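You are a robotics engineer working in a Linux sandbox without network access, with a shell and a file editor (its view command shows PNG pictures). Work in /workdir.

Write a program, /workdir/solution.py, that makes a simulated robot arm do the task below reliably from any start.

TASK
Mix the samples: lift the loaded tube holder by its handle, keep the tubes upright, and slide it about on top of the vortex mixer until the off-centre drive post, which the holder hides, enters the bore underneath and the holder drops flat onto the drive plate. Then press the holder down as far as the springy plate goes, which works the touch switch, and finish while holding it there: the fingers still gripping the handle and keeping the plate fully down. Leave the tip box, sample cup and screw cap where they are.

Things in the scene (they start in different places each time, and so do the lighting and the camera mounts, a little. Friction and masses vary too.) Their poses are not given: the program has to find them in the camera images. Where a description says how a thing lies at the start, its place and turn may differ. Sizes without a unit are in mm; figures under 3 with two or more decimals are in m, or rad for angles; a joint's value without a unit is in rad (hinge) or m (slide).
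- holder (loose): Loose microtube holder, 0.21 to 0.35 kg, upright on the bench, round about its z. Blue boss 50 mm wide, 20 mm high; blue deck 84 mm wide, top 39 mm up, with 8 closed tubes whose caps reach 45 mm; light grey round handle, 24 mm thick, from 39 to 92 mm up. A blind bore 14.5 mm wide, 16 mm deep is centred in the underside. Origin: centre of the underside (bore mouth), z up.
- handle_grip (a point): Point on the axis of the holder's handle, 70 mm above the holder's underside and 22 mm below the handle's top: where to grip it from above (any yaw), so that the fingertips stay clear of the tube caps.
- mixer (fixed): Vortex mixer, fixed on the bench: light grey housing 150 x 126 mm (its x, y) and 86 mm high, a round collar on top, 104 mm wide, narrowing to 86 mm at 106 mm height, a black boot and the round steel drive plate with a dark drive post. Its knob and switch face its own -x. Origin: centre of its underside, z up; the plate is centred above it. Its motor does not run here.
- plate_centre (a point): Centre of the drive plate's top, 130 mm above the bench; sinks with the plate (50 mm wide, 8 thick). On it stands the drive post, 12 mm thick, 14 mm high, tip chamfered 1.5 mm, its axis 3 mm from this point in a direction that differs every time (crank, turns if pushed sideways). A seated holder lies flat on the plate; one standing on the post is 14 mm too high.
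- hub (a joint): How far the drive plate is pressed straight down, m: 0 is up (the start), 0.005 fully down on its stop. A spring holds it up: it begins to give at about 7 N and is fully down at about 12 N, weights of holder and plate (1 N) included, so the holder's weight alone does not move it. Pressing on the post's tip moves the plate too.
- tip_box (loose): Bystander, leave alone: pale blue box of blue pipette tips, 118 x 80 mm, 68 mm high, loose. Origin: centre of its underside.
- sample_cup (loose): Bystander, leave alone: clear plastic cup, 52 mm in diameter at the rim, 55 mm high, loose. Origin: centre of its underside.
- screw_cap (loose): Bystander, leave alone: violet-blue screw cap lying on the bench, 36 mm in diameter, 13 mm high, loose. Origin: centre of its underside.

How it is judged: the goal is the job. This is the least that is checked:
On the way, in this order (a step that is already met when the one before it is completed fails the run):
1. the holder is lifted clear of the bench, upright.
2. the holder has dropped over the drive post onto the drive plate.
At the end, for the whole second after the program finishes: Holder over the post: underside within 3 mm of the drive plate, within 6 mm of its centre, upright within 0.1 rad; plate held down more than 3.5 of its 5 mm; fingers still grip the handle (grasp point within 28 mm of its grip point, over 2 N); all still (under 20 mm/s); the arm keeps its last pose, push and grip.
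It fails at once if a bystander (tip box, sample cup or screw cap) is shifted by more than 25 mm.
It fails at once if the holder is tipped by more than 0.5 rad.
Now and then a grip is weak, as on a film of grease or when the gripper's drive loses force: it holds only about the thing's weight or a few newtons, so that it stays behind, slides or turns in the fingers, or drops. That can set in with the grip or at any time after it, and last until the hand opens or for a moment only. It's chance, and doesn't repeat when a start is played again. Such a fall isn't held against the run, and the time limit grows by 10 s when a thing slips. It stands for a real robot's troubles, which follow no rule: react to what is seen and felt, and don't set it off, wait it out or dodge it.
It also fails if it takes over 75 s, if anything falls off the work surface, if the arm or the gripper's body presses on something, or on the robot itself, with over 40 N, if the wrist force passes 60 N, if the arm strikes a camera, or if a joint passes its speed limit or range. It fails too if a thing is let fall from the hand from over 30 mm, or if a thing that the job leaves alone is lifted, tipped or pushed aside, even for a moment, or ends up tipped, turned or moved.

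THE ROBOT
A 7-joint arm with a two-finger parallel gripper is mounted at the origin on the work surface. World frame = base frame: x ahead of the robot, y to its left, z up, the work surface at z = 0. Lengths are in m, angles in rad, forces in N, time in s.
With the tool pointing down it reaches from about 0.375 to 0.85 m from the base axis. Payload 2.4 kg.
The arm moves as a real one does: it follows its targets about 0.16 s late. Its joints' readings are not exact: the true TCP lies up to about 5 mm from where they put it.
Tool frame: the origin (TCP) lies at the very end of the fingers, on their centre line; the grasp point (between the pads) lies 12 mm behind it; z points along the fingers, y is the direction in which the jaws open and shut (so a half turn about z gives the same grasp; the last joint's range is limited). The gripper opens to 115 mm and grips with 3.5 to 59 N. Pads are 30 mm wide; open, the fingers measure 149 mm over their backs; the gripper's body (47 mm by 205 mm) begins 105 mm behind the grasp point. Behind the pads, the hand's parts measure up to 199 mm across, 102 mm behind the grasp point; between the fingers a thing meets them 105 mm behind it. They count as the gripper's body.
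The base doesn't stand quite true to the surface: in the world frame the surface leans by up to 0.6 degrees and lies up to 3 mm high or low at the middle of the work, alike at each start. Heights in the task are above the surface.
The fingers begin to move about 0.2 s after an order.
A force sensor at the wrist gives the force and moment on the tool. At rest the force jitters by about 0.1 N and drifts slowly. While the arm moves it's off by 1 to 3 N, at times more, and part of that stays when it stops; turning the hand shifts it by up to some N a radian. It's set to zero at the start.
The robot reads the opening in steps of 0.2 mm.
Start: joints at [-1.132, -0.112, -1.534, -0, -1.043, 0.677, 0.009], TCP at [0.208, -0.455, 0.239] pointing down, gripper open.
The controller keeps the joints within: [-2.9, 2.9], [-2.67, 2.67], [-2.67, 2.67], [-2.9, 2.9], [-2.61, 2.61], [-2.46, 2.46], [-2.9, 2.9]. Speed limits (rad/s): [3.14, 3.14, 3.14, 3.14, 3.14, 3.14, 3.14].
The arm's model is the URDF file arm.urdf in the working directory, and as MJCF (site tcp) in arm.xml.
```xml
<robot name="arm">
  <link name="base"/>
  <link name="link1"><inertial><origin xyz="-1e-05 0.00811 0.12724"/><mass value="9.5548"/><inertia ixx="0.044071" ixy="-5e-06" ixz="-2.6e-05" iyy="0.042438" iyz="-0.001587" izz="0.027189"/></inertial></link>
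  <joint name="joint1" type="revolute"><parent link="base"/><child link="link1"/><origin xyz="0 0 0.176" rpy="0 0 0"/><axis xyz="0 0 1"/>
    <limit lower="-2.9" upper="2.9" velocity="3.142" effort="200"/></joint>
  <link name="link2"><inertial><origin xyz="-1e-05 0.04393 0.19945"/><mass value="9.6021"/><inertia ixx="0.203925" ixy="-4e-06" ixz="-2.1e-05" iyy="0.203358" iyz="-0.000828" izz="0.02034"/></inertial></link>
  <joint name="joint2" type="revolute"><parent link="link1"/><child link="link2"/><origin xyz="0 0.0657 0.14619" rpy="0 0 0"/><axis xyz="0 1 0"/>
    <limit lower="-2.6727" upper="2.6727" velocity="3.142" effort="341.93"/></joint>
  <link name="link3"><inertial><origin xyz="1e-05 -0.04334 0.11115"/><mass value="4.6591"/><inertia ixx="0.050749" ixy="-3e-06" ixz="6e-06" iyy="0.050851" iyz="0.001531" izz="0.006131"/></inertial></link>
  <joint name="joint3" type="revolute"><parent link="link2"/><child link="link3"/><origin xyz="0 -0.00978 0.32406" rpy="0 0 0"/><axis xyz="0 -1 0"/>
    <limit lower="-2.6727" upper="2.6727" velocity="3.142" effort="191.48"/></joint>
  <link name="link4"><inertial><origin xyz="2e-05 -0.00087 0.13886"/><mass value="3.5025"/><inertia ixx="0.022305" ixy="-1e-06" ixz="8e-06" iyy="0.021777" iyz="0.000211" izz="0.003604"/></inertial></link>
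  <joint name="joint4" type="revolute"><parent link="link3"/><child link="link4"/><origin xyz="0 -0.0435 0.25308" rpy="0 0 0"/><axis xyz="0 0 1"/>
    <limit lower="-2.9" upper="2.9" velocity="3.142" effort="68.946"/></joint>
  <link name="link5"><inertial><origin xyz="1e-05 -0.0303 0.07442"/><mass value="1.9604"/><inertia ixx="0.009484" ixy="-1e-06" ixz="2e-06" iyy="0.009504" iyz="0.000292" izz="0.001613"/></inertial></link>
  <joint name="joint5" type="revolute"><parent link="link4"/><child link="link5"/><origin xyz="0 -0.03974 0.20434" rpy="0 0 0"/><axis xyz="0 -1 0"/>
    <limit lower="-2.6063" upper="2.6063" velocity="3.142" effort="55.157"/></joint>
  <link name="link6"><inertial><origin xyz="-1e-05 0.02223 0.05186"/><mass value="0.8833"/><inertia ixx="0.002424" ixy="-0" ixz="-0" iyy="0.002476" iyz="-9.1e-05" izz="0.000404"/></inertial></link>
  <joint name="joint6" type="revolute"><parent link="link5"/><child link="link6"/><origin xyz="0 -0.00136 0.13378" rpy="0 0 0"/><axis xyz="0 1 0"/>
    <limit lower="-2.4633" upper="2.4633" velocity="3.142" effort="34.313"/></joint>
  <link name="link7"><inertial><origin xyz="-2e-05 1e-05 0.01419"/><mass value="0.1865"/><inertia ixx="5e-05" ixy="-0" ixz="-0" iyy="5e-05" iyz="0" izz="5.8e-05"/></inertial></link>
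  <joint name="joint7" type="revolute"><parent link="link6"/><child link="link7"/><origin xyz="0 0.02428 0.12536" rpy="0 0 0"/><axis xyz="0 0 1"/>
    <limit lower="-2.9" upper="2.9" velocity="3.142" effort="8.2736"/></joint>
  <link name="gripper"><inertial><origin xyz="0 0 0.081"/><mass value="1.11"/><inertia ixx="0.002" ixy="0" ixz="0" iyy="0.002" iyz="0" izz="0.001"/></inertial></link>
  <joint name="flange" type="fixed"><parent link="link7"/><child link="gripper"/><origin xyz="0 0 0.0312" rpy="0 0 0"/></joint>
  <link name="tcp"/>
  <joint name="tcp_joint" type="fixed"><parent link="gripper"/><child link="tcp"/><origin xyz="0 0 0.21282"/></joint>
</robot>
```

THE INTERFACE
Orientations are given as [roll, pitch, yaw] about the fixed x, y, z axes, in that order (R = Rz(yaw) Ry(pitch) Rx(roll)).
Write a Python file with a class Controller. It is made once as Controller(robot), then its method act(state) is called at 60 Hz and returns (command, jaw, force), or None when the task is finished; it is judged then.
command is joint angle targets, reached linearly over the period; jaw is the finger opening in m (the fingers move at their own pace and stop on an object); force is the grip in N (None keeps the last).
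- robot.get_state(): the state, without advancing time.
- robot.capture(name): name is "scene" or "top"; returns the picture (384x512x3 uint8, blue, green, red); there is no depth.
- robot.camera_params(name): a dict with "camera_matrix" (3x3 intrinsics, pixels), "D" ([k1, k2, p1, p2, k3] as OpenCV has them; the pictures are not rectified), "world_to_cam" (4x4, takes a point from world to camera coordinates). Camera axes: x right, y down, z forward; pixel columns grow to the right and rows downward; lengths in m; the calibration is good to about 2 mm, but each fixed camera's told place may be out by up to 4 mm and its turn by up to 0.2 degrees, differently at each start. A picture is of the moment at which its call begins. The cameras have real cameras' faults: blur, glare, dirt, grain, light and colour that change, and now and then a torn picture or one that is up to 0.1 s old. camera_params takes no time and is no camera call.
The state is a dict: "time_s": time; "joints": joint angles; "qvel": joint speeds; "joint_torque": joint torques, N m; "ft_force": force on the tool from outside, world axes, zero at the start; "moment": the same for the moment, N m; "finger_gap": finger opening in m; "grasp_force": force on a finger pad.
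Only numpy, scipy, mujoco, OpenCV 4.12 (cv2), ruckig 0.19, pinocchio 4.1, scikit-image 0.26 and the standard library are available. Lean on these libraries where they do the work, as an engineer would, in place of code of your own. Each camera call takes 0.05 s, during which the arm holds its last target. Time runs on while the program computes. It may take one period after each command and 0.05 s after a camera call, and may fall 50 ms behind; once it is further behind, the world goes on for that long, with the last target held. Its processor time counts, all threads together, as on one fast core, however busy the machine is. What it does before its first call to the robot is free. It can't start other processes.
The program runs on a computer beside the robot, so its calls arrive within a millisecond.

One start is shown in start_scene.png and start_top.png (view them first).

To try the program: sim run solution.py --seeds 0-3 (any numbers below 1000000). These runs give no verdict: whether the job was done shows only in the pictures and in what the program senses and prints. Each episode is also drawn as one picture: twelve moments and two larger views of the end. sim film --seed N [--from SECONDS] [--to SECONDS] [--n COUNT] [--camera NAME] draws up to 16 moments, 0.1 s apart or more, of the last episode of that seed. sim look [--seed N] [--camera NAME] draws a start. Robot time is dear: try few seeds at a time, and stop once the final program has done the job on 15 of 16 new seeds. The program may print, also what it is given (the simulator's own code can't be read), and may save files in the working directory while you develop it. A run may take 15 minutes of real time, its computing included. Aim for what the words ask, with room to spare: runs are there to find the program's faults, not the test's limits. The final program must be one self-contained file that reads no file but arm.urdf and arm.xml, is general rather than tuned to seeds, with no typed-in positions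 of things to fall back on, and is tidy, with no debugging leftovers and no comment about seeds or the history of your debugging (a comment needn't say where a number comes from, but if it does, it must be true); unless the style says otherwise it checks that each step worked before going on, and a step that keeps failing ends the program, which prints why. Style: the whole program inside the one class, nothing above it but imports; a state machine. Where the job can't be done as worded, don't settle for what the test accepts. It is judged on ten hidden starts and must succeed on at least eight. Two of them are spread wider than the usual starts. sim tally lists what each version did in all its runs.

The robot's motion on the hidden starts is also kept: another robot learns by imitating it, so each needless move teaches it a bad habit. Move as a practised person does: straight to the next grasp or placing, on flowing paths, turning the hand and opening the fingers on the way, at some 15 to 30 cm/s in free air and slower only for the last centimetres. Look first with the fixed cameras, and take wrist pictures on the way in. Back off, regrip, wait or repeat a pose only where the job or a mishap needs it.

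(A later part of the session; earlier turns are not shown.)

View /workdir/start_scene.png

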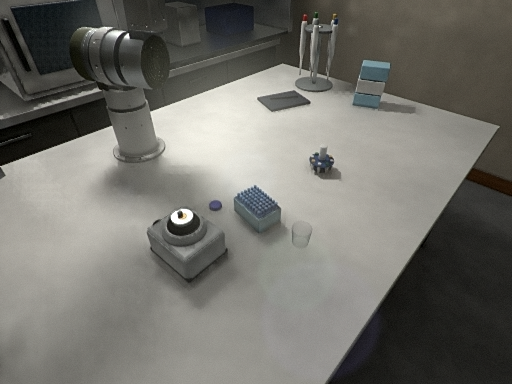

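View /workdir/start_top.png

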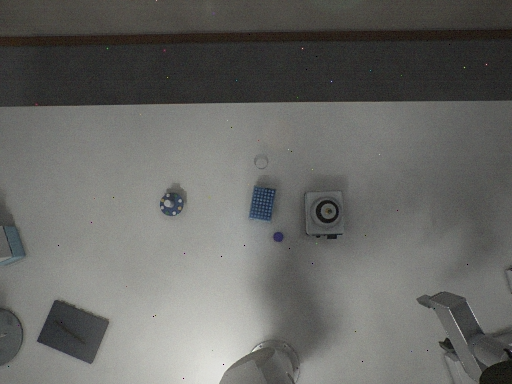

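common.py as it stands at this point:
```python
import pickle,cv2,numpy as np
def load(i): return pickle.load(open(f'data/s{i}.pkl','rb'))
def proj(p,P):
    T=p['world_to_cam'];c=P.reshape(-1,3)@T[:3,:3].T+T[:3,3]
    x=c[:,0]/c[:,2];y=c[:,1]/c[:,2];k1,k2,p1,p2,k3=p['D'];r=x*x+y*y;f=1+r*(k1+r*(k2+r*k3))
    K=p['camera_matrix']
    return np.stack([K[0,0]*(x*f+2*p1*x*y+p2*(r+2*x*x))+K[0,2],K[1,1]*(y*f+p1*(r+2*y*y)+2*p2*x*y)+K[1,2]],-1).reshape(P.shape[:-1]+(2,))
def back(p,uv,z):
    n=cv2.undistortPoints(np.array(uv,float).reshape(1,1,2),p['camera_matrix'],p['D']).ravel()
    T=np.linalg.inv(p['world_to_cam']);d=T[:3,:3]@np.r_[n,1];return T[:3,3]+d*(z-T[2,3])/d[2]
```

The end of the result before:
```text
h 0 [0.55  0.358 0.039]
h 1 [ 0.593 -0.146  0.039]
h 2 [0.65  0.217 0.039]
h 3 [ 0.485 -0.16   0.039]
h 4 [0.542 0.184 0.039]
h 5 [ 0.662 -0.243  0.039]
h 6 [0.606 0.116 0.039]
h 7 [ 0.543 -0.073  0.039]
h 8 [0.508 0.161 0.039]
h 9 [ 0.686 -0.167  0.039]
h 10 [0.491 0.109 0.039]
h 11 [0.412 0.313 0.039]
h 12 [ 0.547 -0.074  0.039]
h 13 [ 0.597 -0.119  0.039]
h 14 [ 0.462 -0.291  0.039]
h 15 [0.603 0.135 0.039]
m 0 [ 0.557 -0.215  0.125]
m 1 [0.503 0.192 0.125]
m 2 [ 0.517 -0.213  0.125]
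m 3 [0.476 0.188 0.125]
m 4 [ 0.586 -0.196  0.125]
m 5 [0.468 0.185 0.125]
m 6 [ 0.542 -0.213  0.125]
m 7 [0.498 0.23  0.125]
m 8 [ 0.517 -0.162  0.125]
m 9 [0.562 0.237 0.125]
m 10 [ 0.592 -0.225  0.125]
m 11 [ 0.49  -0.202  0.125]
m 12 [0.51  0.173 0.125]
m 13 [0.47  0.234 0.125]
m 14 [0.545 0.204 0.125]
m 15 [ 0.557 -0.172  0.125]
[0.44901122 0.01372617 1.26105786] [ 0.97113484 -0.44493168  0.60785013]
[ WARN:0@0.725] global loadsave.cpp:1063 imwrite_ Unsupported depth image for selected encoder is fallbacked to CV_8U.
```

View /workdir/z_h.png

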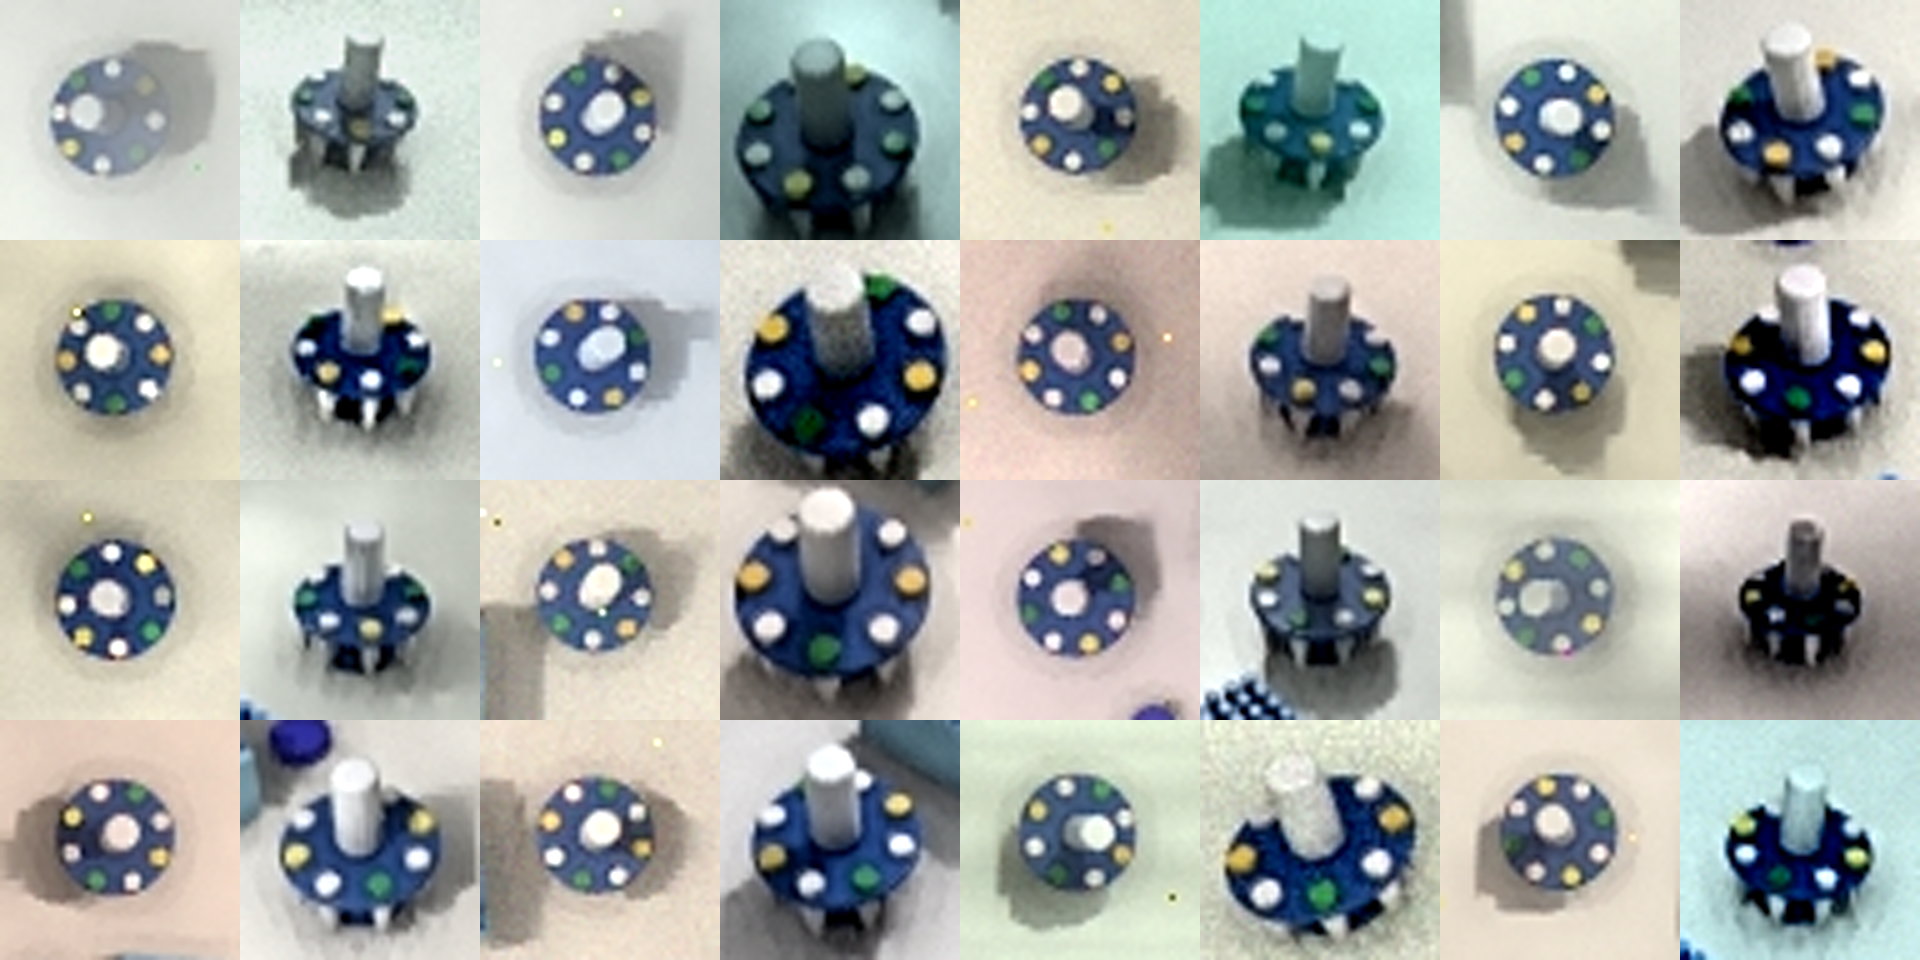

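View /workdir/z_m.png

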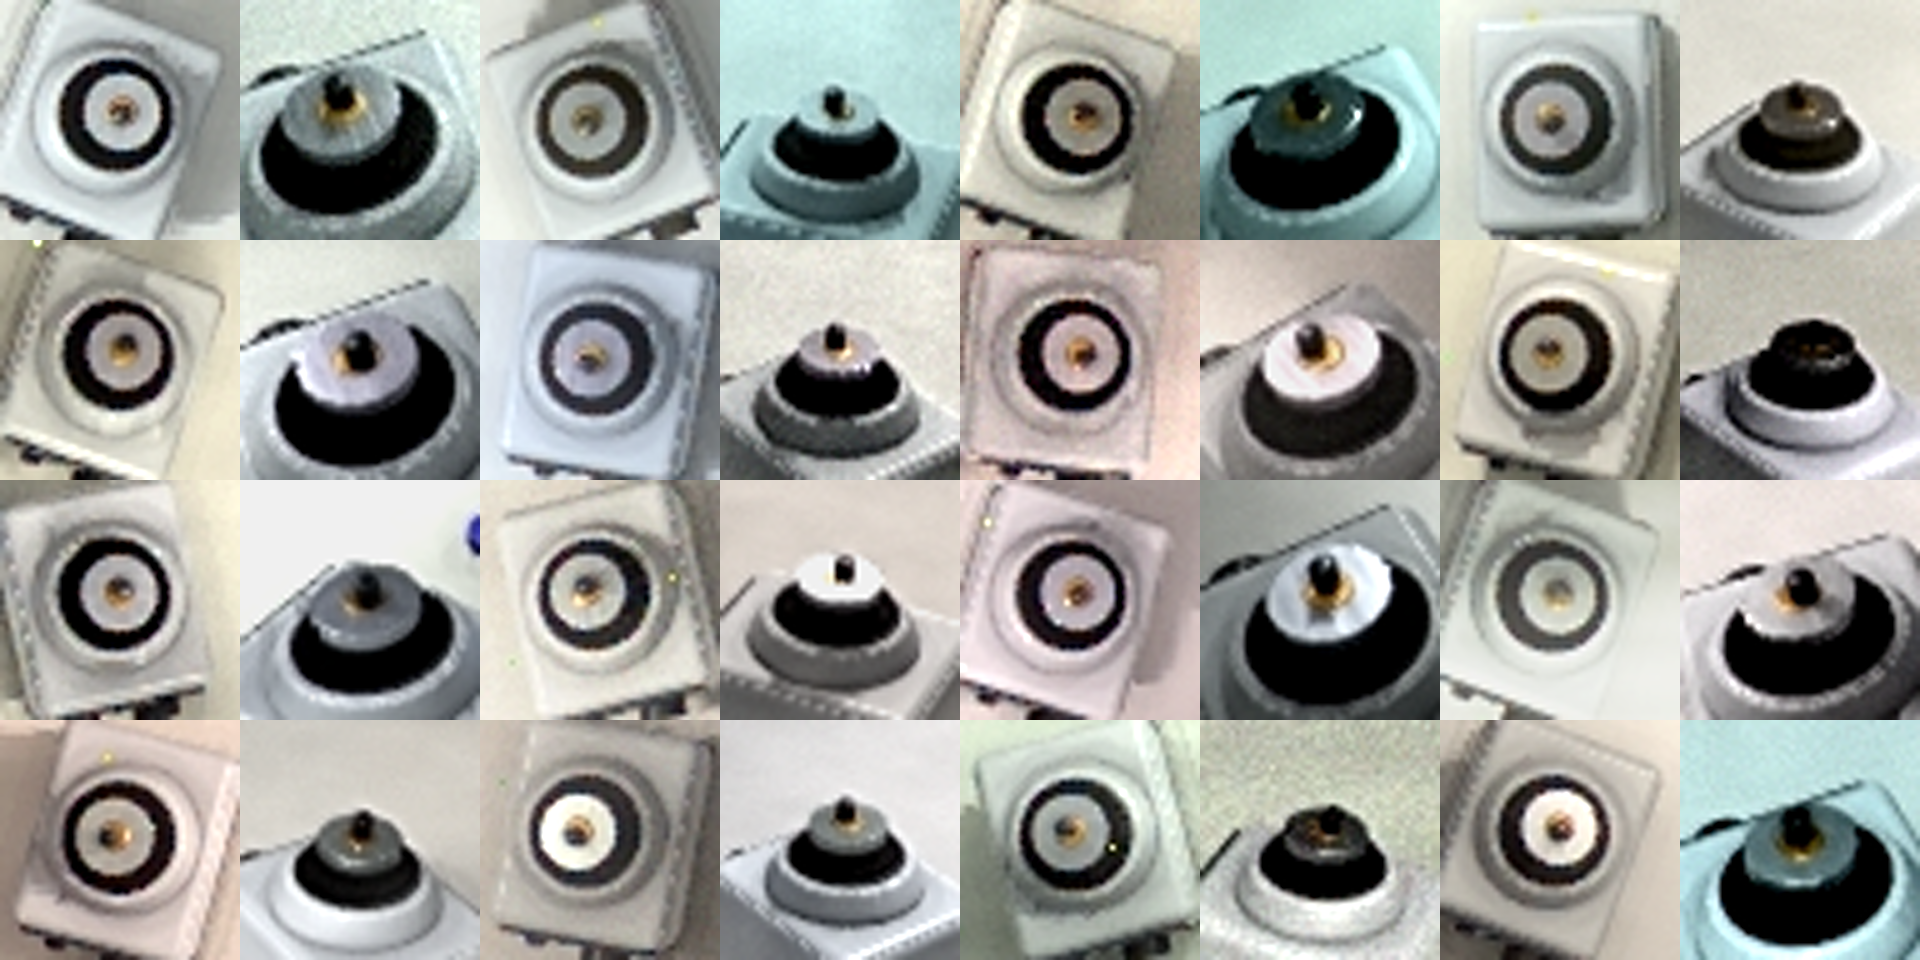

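```bash
cd /workdir; cat > vis.py <<'E'
from common import *
import time
from scipy.optimize import least_squares
def plan(img,p,z,c,half,step):
    xs=c[0]+np.arange(-half[0],half[0]+step/2,step);ys=c[1]+np.arange(-half[1],half[1]+step/2,step)
    G=np.stack(np.broadcast_arrays(xs[:,None],ys[None],z),-1)
    uv=proj(p,G).astype(np.float32)
    return cv2.remap(img,uv,None,cv2.INTER_LINEAR,borderMode=cv2.BORDER_REPLICATE),G
def rings(edges,vals,step):
    n=int(edges[-1]/step);a=np.arange(-n,n+1)*step;r=np.hypot(a[:,None],a)
    return np.array(vals+[vals[-1]],np.float32)[np.searchsorted(edges,r)]
def best(f,t,G):
    n=len(t)//2
    s=cv2.matchTemplate(f,t,cv2.TM_CCOEFF_NORMED);i=np.unravel_index(s.argmax(),s.shape)
    v=s[i];s2=s.copy();s2[max(0,i[0]-12):i[0]+12,max(0,i[1]-12):i[1]+12]=0
    return G[i[0]+n,i[1]+n],v,s2.max()
def fit(f,p,c,r,sign,w=.008):
    c=c.copy();a=np.linspace(0,2*np.pi,48,endpoint=False);U=np.c_[np.cos(a),np.sin(a),0*a]
    for it in range(2):
        o=np.arange(-w,w,.0004)
        P=c+U[:,None]*(r+o)[None,:,None]
        s=cv2.remap(f,proj(p,P).astype(np.float32),None,cv2.INTER_CUBIC)
        g=sign*np.gradient(cv2.GaussianBlur(s,(0,0),3,sigmaY=.5),axis=1)
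        e=o[g.argmax(1)]
        A=np.c_[U[:,:2],np.ones(48)]
        x=least_squares(lambda x:(A@x-e)*1e3,np.zeros(3),jac=lambda x:A*1e3,loss='cauchy',f_scale=.7)
        c[:2]+=x.x[:2];r+=x.x[2];w=.005
    return c,r,np.mean(abs(x.fun)<1.2)
if __name__=='__main__':
  ts=[]
  for i in range(16):
    d=load(i);p=d['top_p'];t0=time.time()
    im=np.median(d['top'][:3],0).astype(np.float32)
    L=np.log(im+8);grey=im.mean(2);blue=L[...,0]-L[...,2]
    f,G=plan(np.log(grey+8),p,.118,(.6,0),(.35,.6),.003)
    m,v,v2=best(f,rings([.007,.025,.038,.05],[.4,.8,0,1],.003),G)
    b,rb,qb=fit(grey,p,np.r_[m[:2],.106],.038,1)
    c,rc,qc=fit(grey,p,np.r_[m[:2],.130],.025,-1)
    f,G=plan(blue,p,.039,(.6,0),(.35,.6),.003)
    h,u,u2=best(f,rings([.013,.027,.042,.056],[.2,1,.7,0],.003),G)
    h1,rh,qh=fit(blue,p,h,.042,-1)
    h2,rh2,qh2=fit(im[...,2],p,h,.042,1)
    print(i,'M %.2f %.2f'%(v,v2),(c*1e3).round(1)[:2],((b-c)*1e3).round(1)[:2],'%.1f %.1f %.2f %.2f'%(rb*1e3,rc*1e3,qb,qc),'H %.2f %.2f'%(u,u2),(h1*1e3).round(1)[:2],((h2-h1)*1e3).round(1)[:2],'%.1f %.1f %.2f %.2f'%(rh*1e3,rh2*1e3,qh,qh2),'%.2f'%(time.time()-t0))
    for z,ch in ((.14,None),(.14,2)):
        f,G=plan(im if ch is None else im[...,[2,2,2]].copy(),p,z,c,(.03,.03),.00025);f=f/f.max()*255
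        cv2.circle(f,(120,120),12,(0,255,0));ts.append(f.astype(np.uint8))
  cv2.imwrite('z_m.png',np.vstack([np.hstack(ts[i*8:i*8+8]) for i in range(4)]))
E
python3 vis.py
```

View /workdir/z_m.png

```text
0 M 0.81 0.49 [ 559.8 -217.5] [0.2 0. ] 37.4 24.9 1.00 1.00 H 0.67 0.66 [551.  361.3] [-0.1  0.7] 41.8 42.3 0.71 0.92 0.05
1 M 0.82 0.50 [500.9 198.2] [0.1 0.6] 37.8 25.0 1.00 1.00 H 0.75 0.62 [ 592.5 -146.8] [0.1 0.1] 40.9 41.8 0.73 0.81 0.03
2 M 0.86 0.45 [ 516.6 -215.7] [ 0.1 -0.5] 37.6 25.1 1.00 1.00 H 0.75 0.63 [651.  216.2] [0.2 0.3] 40.9 42.1 0.73 0.96 0.03
3 M 0.75 0.44 [474.3 190.9] [0.1 0.6] 37.7 24.9 1.00 1.00 H 0.78 0.66 [ 484.3 -157.6] [-0.2 -0.5] 40.9 42.0 0.67 0.88 0.03
4 M 0.83 0.47 [ 589.4 -199.7] [ 0.4 -0.3] 37.4 25.1 1.00 1.00 H 0.76 0.64 [541.2 185.6] [0.4 1. ] 40.2 41.8 0.67 0.90 0.03
5 M 0.80 0.50 [467.7 188.5] [0.  0.6] 37.6 24.9 1.00 1.00 H 0.73 0.63 [ 663.6 -239.8] [-0.2 -0.2] 41.1 41.9 0.67 0.94 0.03
6 M 0.84 0.47 [ 543.9 -214.6] [ 0.  -0.2] 37.5 25.1 1.00 1.00 H 0.79 0.64 [606.  116.6] [0.4 0.5] 40.3 41.9 0.67 0.85 0.03
7 M 0.81 0.48 [500.5 234.9] [0.2 0.6] 37.5 25.1 1.00 1.00 H 0.80 0.64 [544.4 -70.5] [1.1 0.6] 40.4 41.9 0.71 0.90 0.03
8 M 0.85 0.46 [ 519.6 -162.9] [ 0.1 -0.2] 37.6 25.2 1.00 1.00 H 0.78 0.64 [506.5 162.3] [-0.   0.3] 40.4 41.9 0.60 0.94 0.03
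9 M 0.77 0.43 [566.  242.7] [0.2 0.5] 37.6 25.1 1.00 1.00 H 0.76 0.64 [ 687.8 -165.5] [ 0.3 -0. ] 40.8 42.0 0.67 0.88 0.03
10 M 0.85 0.42 [ 594.4 -224.2] [ 0.2 -0.2] 37.4 25.1 1.00 1.00 H 0.80 0.60 [490.6 110.1] [-0.2  0. ] 41.1 42.0 0.67 0.92 0.03
11 M 0.81 0.52 [ 491.5 -201.2] [ 0.3 -0.1] 37.5 24.9 1.00 1.00 H 0.71 0.66 [412.3 314.2] [0.2 0.6] 40.9 41.9 0.65 0.92 0.03
12 M 0.85 0.45 [510.2 174.2] [0.2 0.5] 37.5 25.2 1.00 0.98 H 0.78 0.63 [545.7 -73.2] [0.7 0.5] 40.2 41.9 0.56 0.92 0.04
13 M 0.68 0.48 [473.3 246.2] [0.1 0.1] 37.7 24.8 1.00 1.00 H 0.74 0.65 [ 597.6 -117.7] [0.6 0.3] 40.6 42.2 0.58 0.85 0.04
14 M 0.82 0.48 [547.5 207.7] [0.2 0.3] 37.7 25.2 1.00 1.00 H 0.73 0.63 [ 465.1 -290.3] [ 0.1 -0.7] 40.9 41.9 0.65 0.90 0.03
15 M 0.71 0.49 [ 563.1 -173. ] [-0.1 -0.1] 37.4 24.9 1.00 1.00 H 0.75 0.65 [607.1 134. ] [-0.  -0.1] 41.0 42.1 0.65 0.92 0.04
```

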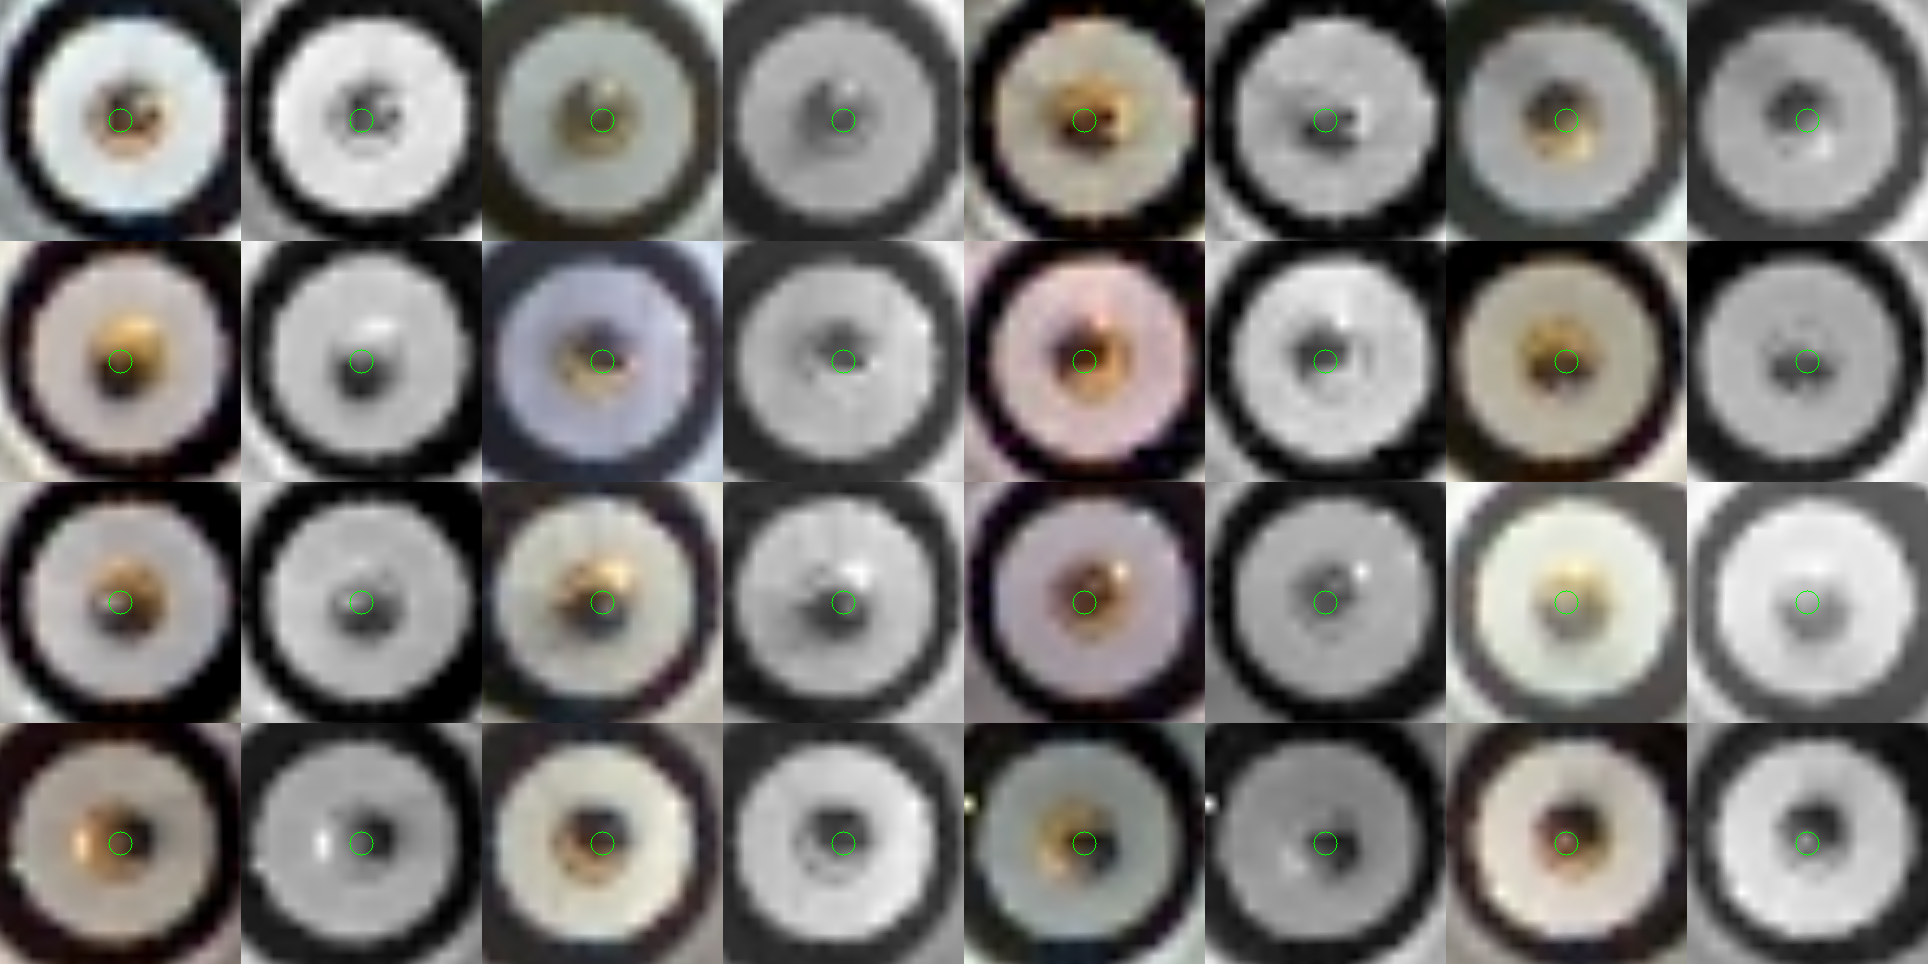

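```bash
cd /workdir; mkdir -p logs; cat > proto.py <<'E'
import numpy as np, cv2, pickle, os, time, mujoco
from scipy.spatial.transform import Rotation as Ro
E
sed -n '3,$p' common.py >> proto.py; sed -n '3,/^if __name/p' vis.py | sed '$d' >> proto.py; cat >> proto.py <<'E'
class Controller:
    def __init__(s, robot):
        s.m=mujoco.MjModel.from_xml_path('arm.xml');s.d=mujoco.MjData(s.m)
        s.r=robot;s.g=s.run();s.log=[];s.pics=[];s.tag='';s.jaw=.115;s.F=50
    def fk(s,q):
        s.d.qpos[:]=q;mujoco.mj_kinematics(s.m,s.d);mujoco.mj_comPos(s.m,s.d)
        return s.d.site_xpos[0].copy(),s.d.site_xmat[0].reshape(3,3).copy()
    def ik(s):
        J=np.zeros((6,7))
        for i in range(3):
            p,R=s.fk(s.q);mujoco.mj_jacSite(s.m,s.d,J[:3],J[3:],0)
            e=np.r_[s.p-p,Ro.from_matrix(s.R@R.T).as_rotvec()]
            s.q=s.q+J.T@np.linalg.solve(J@J.T+1e-5*np.eye(6),e)
    def act(s,st):
        s.st=st
        try: next(s.g)
        except StopIteration:
            pickle.dump((s.log,s.pics,s.info),open('logs/last.pkl','wb'));return None
        s.ik();s.log.append(dict(st,tag=s.tag,cmd=s.p.copy(),q=s.q.copy(),tcp=s.fk(st['joints'])[0]))
        return s.q,s.jaw,s.F
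    def mv(s,p,T,polar=False):
        f=(lambda p:np.r_[np.hypot(*p[:2]),np.arctan2(p[1],p[0]),p[2]]) if polar else np.array
        a,b=f(s.p),f(p);n=int(T*60)
        for i in range(1,n+1):
            u=i/n;x=a+(b-a)*u*u*(3-2*u)
            s.p=np.r_[x[0]*np.cos(x[1]),x[0]*np.sin(x[1]),x[2]] if polar else x
            yield
    def wait(s,T):
        for i in range(int(T*60)): yield
    def snap(s):
        s.pics.append(dict(tag=s.tag,t=s.st['time_s'],fk=s.fk(s.st['joints']),**{n:[s.r.capture(n) for i in range(2)] for n in ('top','scene')}))
    def run(s):
        s.q=s.st['joints'].copy();s.p,R=s.fk(s.q);print(s.p,R.round(3))
        y=np.arctan2(R[1,0],R[0,0]);s.R=Ro.from_euler('xyz',[np.pi,0,y]).as_matrix()
        s.snap();p=s.r.camera_params('top')
        im=np.mean(s.pics[0]['top'],0).astype(np.float32)
        L=np.log(im+8);grey=im.mean(2);blue=L[...,0]-L[...,2]
        f,G=plan(np.log(grey+8),p,.118,(.6,0),(.35,.6),.003)
        m,v,v2=best(f,rings([.007,.025,.038,.05],[.4,.8,0,1],.003),G)
        c,rc,qc=fit(grey,p,np.r_[m[:2],.130],.025,-1)
        f,G=plan(blue,p,.039,(.6,0),(.35,.6),.003)
        h,u,u2=best(f,rings([.013,.027,.042,.056],[.2,1,.7,0],.003),G)
        h,rh2,qh2=fit(im[...,2].copy(),p,h,.042,1)
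        s.info=dict(h=h,c=c,top=p,scene=s.r.camera_params('scene'));print(h,c)
        s.tag='app';s.jaw=.052
        yield from s.mv(np.r_[h[:2],.18],3,True)
        yield from s.mv(np.r_[h[:2],.058],1.2)
        yield from s.wait(.5);s.snap()
        s.tag='grip';s.jaw=0
        yield from s.wait(1.2);s.snap()
        s.tag='lift'
        yield from s.mv(np.r_[h[:2],.225],1.2)
        s.tag='carry'
        yield from s.mv(np.r_[c[:2],.225],2.2)
        yield from s.mv(np.r_[c[:2],.212],.5)
        s.tag='hover'
        yield from s.wait(.8);s.snap();f0=s.st['ft_force'].copy()
        s.tag='touch'
        while s.st['ft_force'][2]-f0[2]<5 and s.p[2]>.175:
            s.p=s.p-[0,0,.01/60];yield
        s.tag='stand'
        yield from s.wait(1);s.snap()
        s.tag='spiral';a=0;p0=s.p.copy()
        while a<18 and s.st['ft_force'][2]-f0[2]>2.5 and np.hypot(*(s.st['ft_force']-f0)[:2])<12:
            r=.0035*a/2/np.pi;a+=.012/60/max(r,.002);s.p=p0+[r*np.cos(a),r*np.sin(a),0];yield
        s.tag='found'
        yield from s.wait(.7)
        s.tag='press'
        while s.st['ft_force'][2]-f0[2]<18 and s.p[2]>.170:
            s.p=s.p-[0,0,.01/60];yield
        s.tag='end'
        yield from s.wait(.7);s.snap()
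E
cat > plot.py <<'E'
import pickle,sys,cv2,numpy as np
log,pics,info=pickle.load(open(sys.argv[1],'rb'))
t0=float(sys.argv[2]) if len(sys.argv)>2 else 0;t1=float(sys.argv[3]) if len(sys.argv)>3 else 99
log=[l for l in log if t0<=l['time_s']<=t1]
g=lambda k:np.array([l[k] for l in log]);t=g('time_s')
rows=[('F',g('ft_force')),('M',g('moment')),('z cmd,tcp',np.c_[g('cmd')[:,2],g('tcp')[:,2]]*1e3),('xy',(np.c_[g('tcp')[:,:2],g('cmd')[:,:2]]-np.tile(g('cmd')[-1,:2],2))*1e3),('gap,grip',np.c_[g('finger_gap')*1e3,g('grasp_force')])]
W,H=1700,230;out=[]
for n,Y in rows:
    im=np.full((H,W,3),255,np.uint8);lo,hi=Y.min(),Y.max()+1e-9
    X=70+(t-t[0])/(t[-1]-t[0])*(W-80);fy=lambda y:H-12-(y-lo)/(hi-lo)*(H-24)
    for v in np.linspace(lo,hi,7): cv2.line(im,(70,int(fy(v))),(W,int(fy(v))),(225,)*3);cv2.putText(im,'%.2f'%v,(0,int(fy(v))+4),0,.45,(0,0,0))
    for i in range(len(t)):
        if i==0 or log[i]['tag']!=log[i-1]['tag']: cv2.line(im,(int(X[i]),0),(int(X[i]),H),(170,)*3);cv2.putText(im,'%s %.1f'%(log[i]['tag'],t[i]),(int(X[i]),25+14*(i%3)),0,.4,(0,0,0))
    for k in range(Y.shape[1]): cv2.polylines(im,[np.c_[X,fy(Y[:,k])].astype(np.int32)],False,[(0,0,255),(0,160,0),(255,0,0),(0,160,200)][k])
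    cv2.putText(im,n,(80,12),0,.5,(200,0,200));out.append(im)
cv2.imwrite('plot.png',np.vstack(out))
E
sim run proto.py --seeds 0; cp logs/last.pkl logs/p0.pkl; python3 plot.py logs/p0.pkl; ls pics
```

View /workdir/plot.png

```text
seed 0: ran (25.52 s)
  peaks (forces smoothed over 0.04 s; joint_speed as a share of its limit): {'wrist_N': 19.63, 'joint_speed': 0.27}
  printed:
    [ 0.20816236 -0.4526008   0.23542414] [[-0.417  0.909 -0.002]
     [ 0.909  0.417  0.008]
     [ 0.008  0.001 -1.   ]]
    [0.55087912 0.36206855 0.039     ] [ 0.55983353 -0.2175362   0.13      ]
seed 0 drawn, picture: /workdir/pics/film_19_0.png
1 run
film_19_0.png
```

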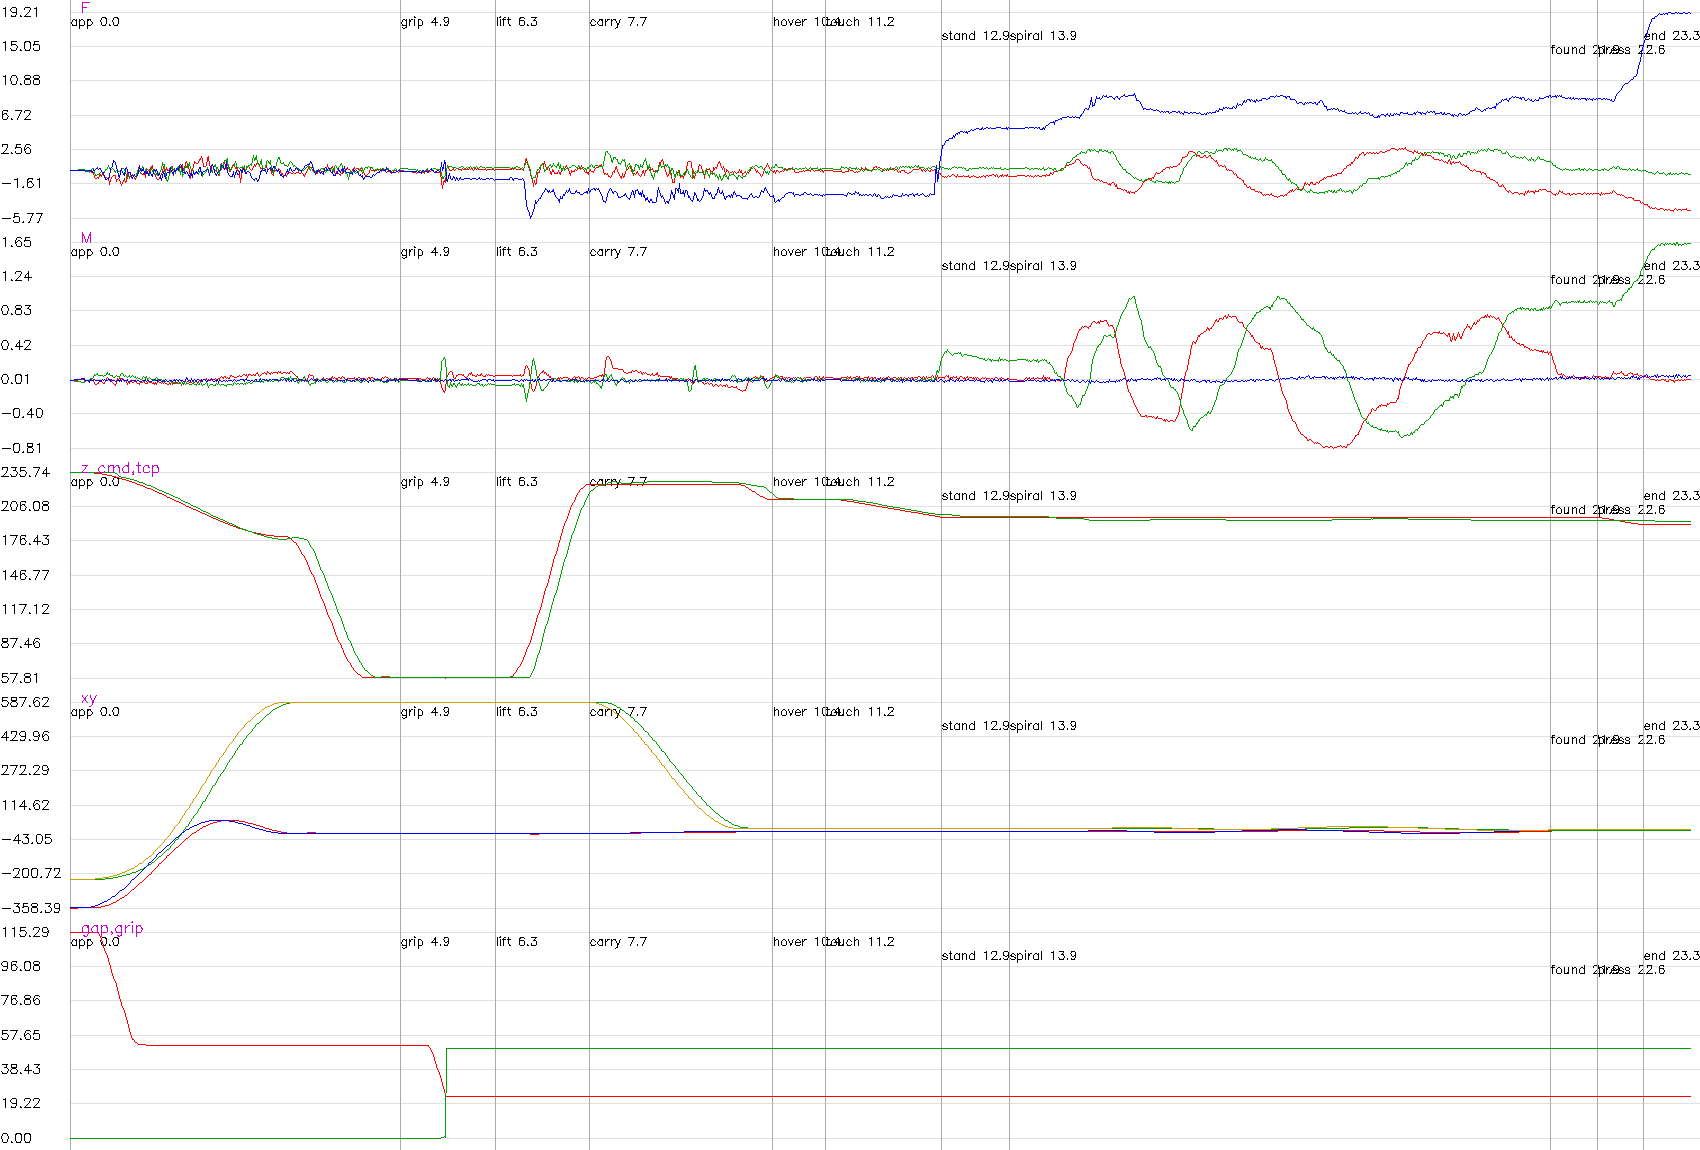

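```bash
cd /workdir; python3 plot.py logs/p0.pkl 10.5; cat > pv.py <<'E'
from common import *
import sys
log,pics,info=pickle.load(open(sys.argv[1],'rb'))
rows=[]
for n in ('top','scene'):
    ts=[]
    for k in pics[1:]:
        P=k['fk'][0]-[0,0,.02];u=proj(info[n],P);im=np.mean(k[n],0).astype(np.float32)
        c=cv2.getRectSubPix(im,(80,80),tuple(np.round(u)+.5));c=c/np.percentile(c,97)*240
        ts.append(cv2.resize(c,(400,400),interpolation=cv2.INTER_CUBIC).clip(0,255).astype(np.uint8))
    rows.append(np.hstack(ts))
cv2.imwrite('pv.png',np.vstack(rows))
E
python3 pv.py logs/p0.pkl
```

View /workdir/plot.png

View /workdir/pv.png

View /workdir/pics/film_19_0.png

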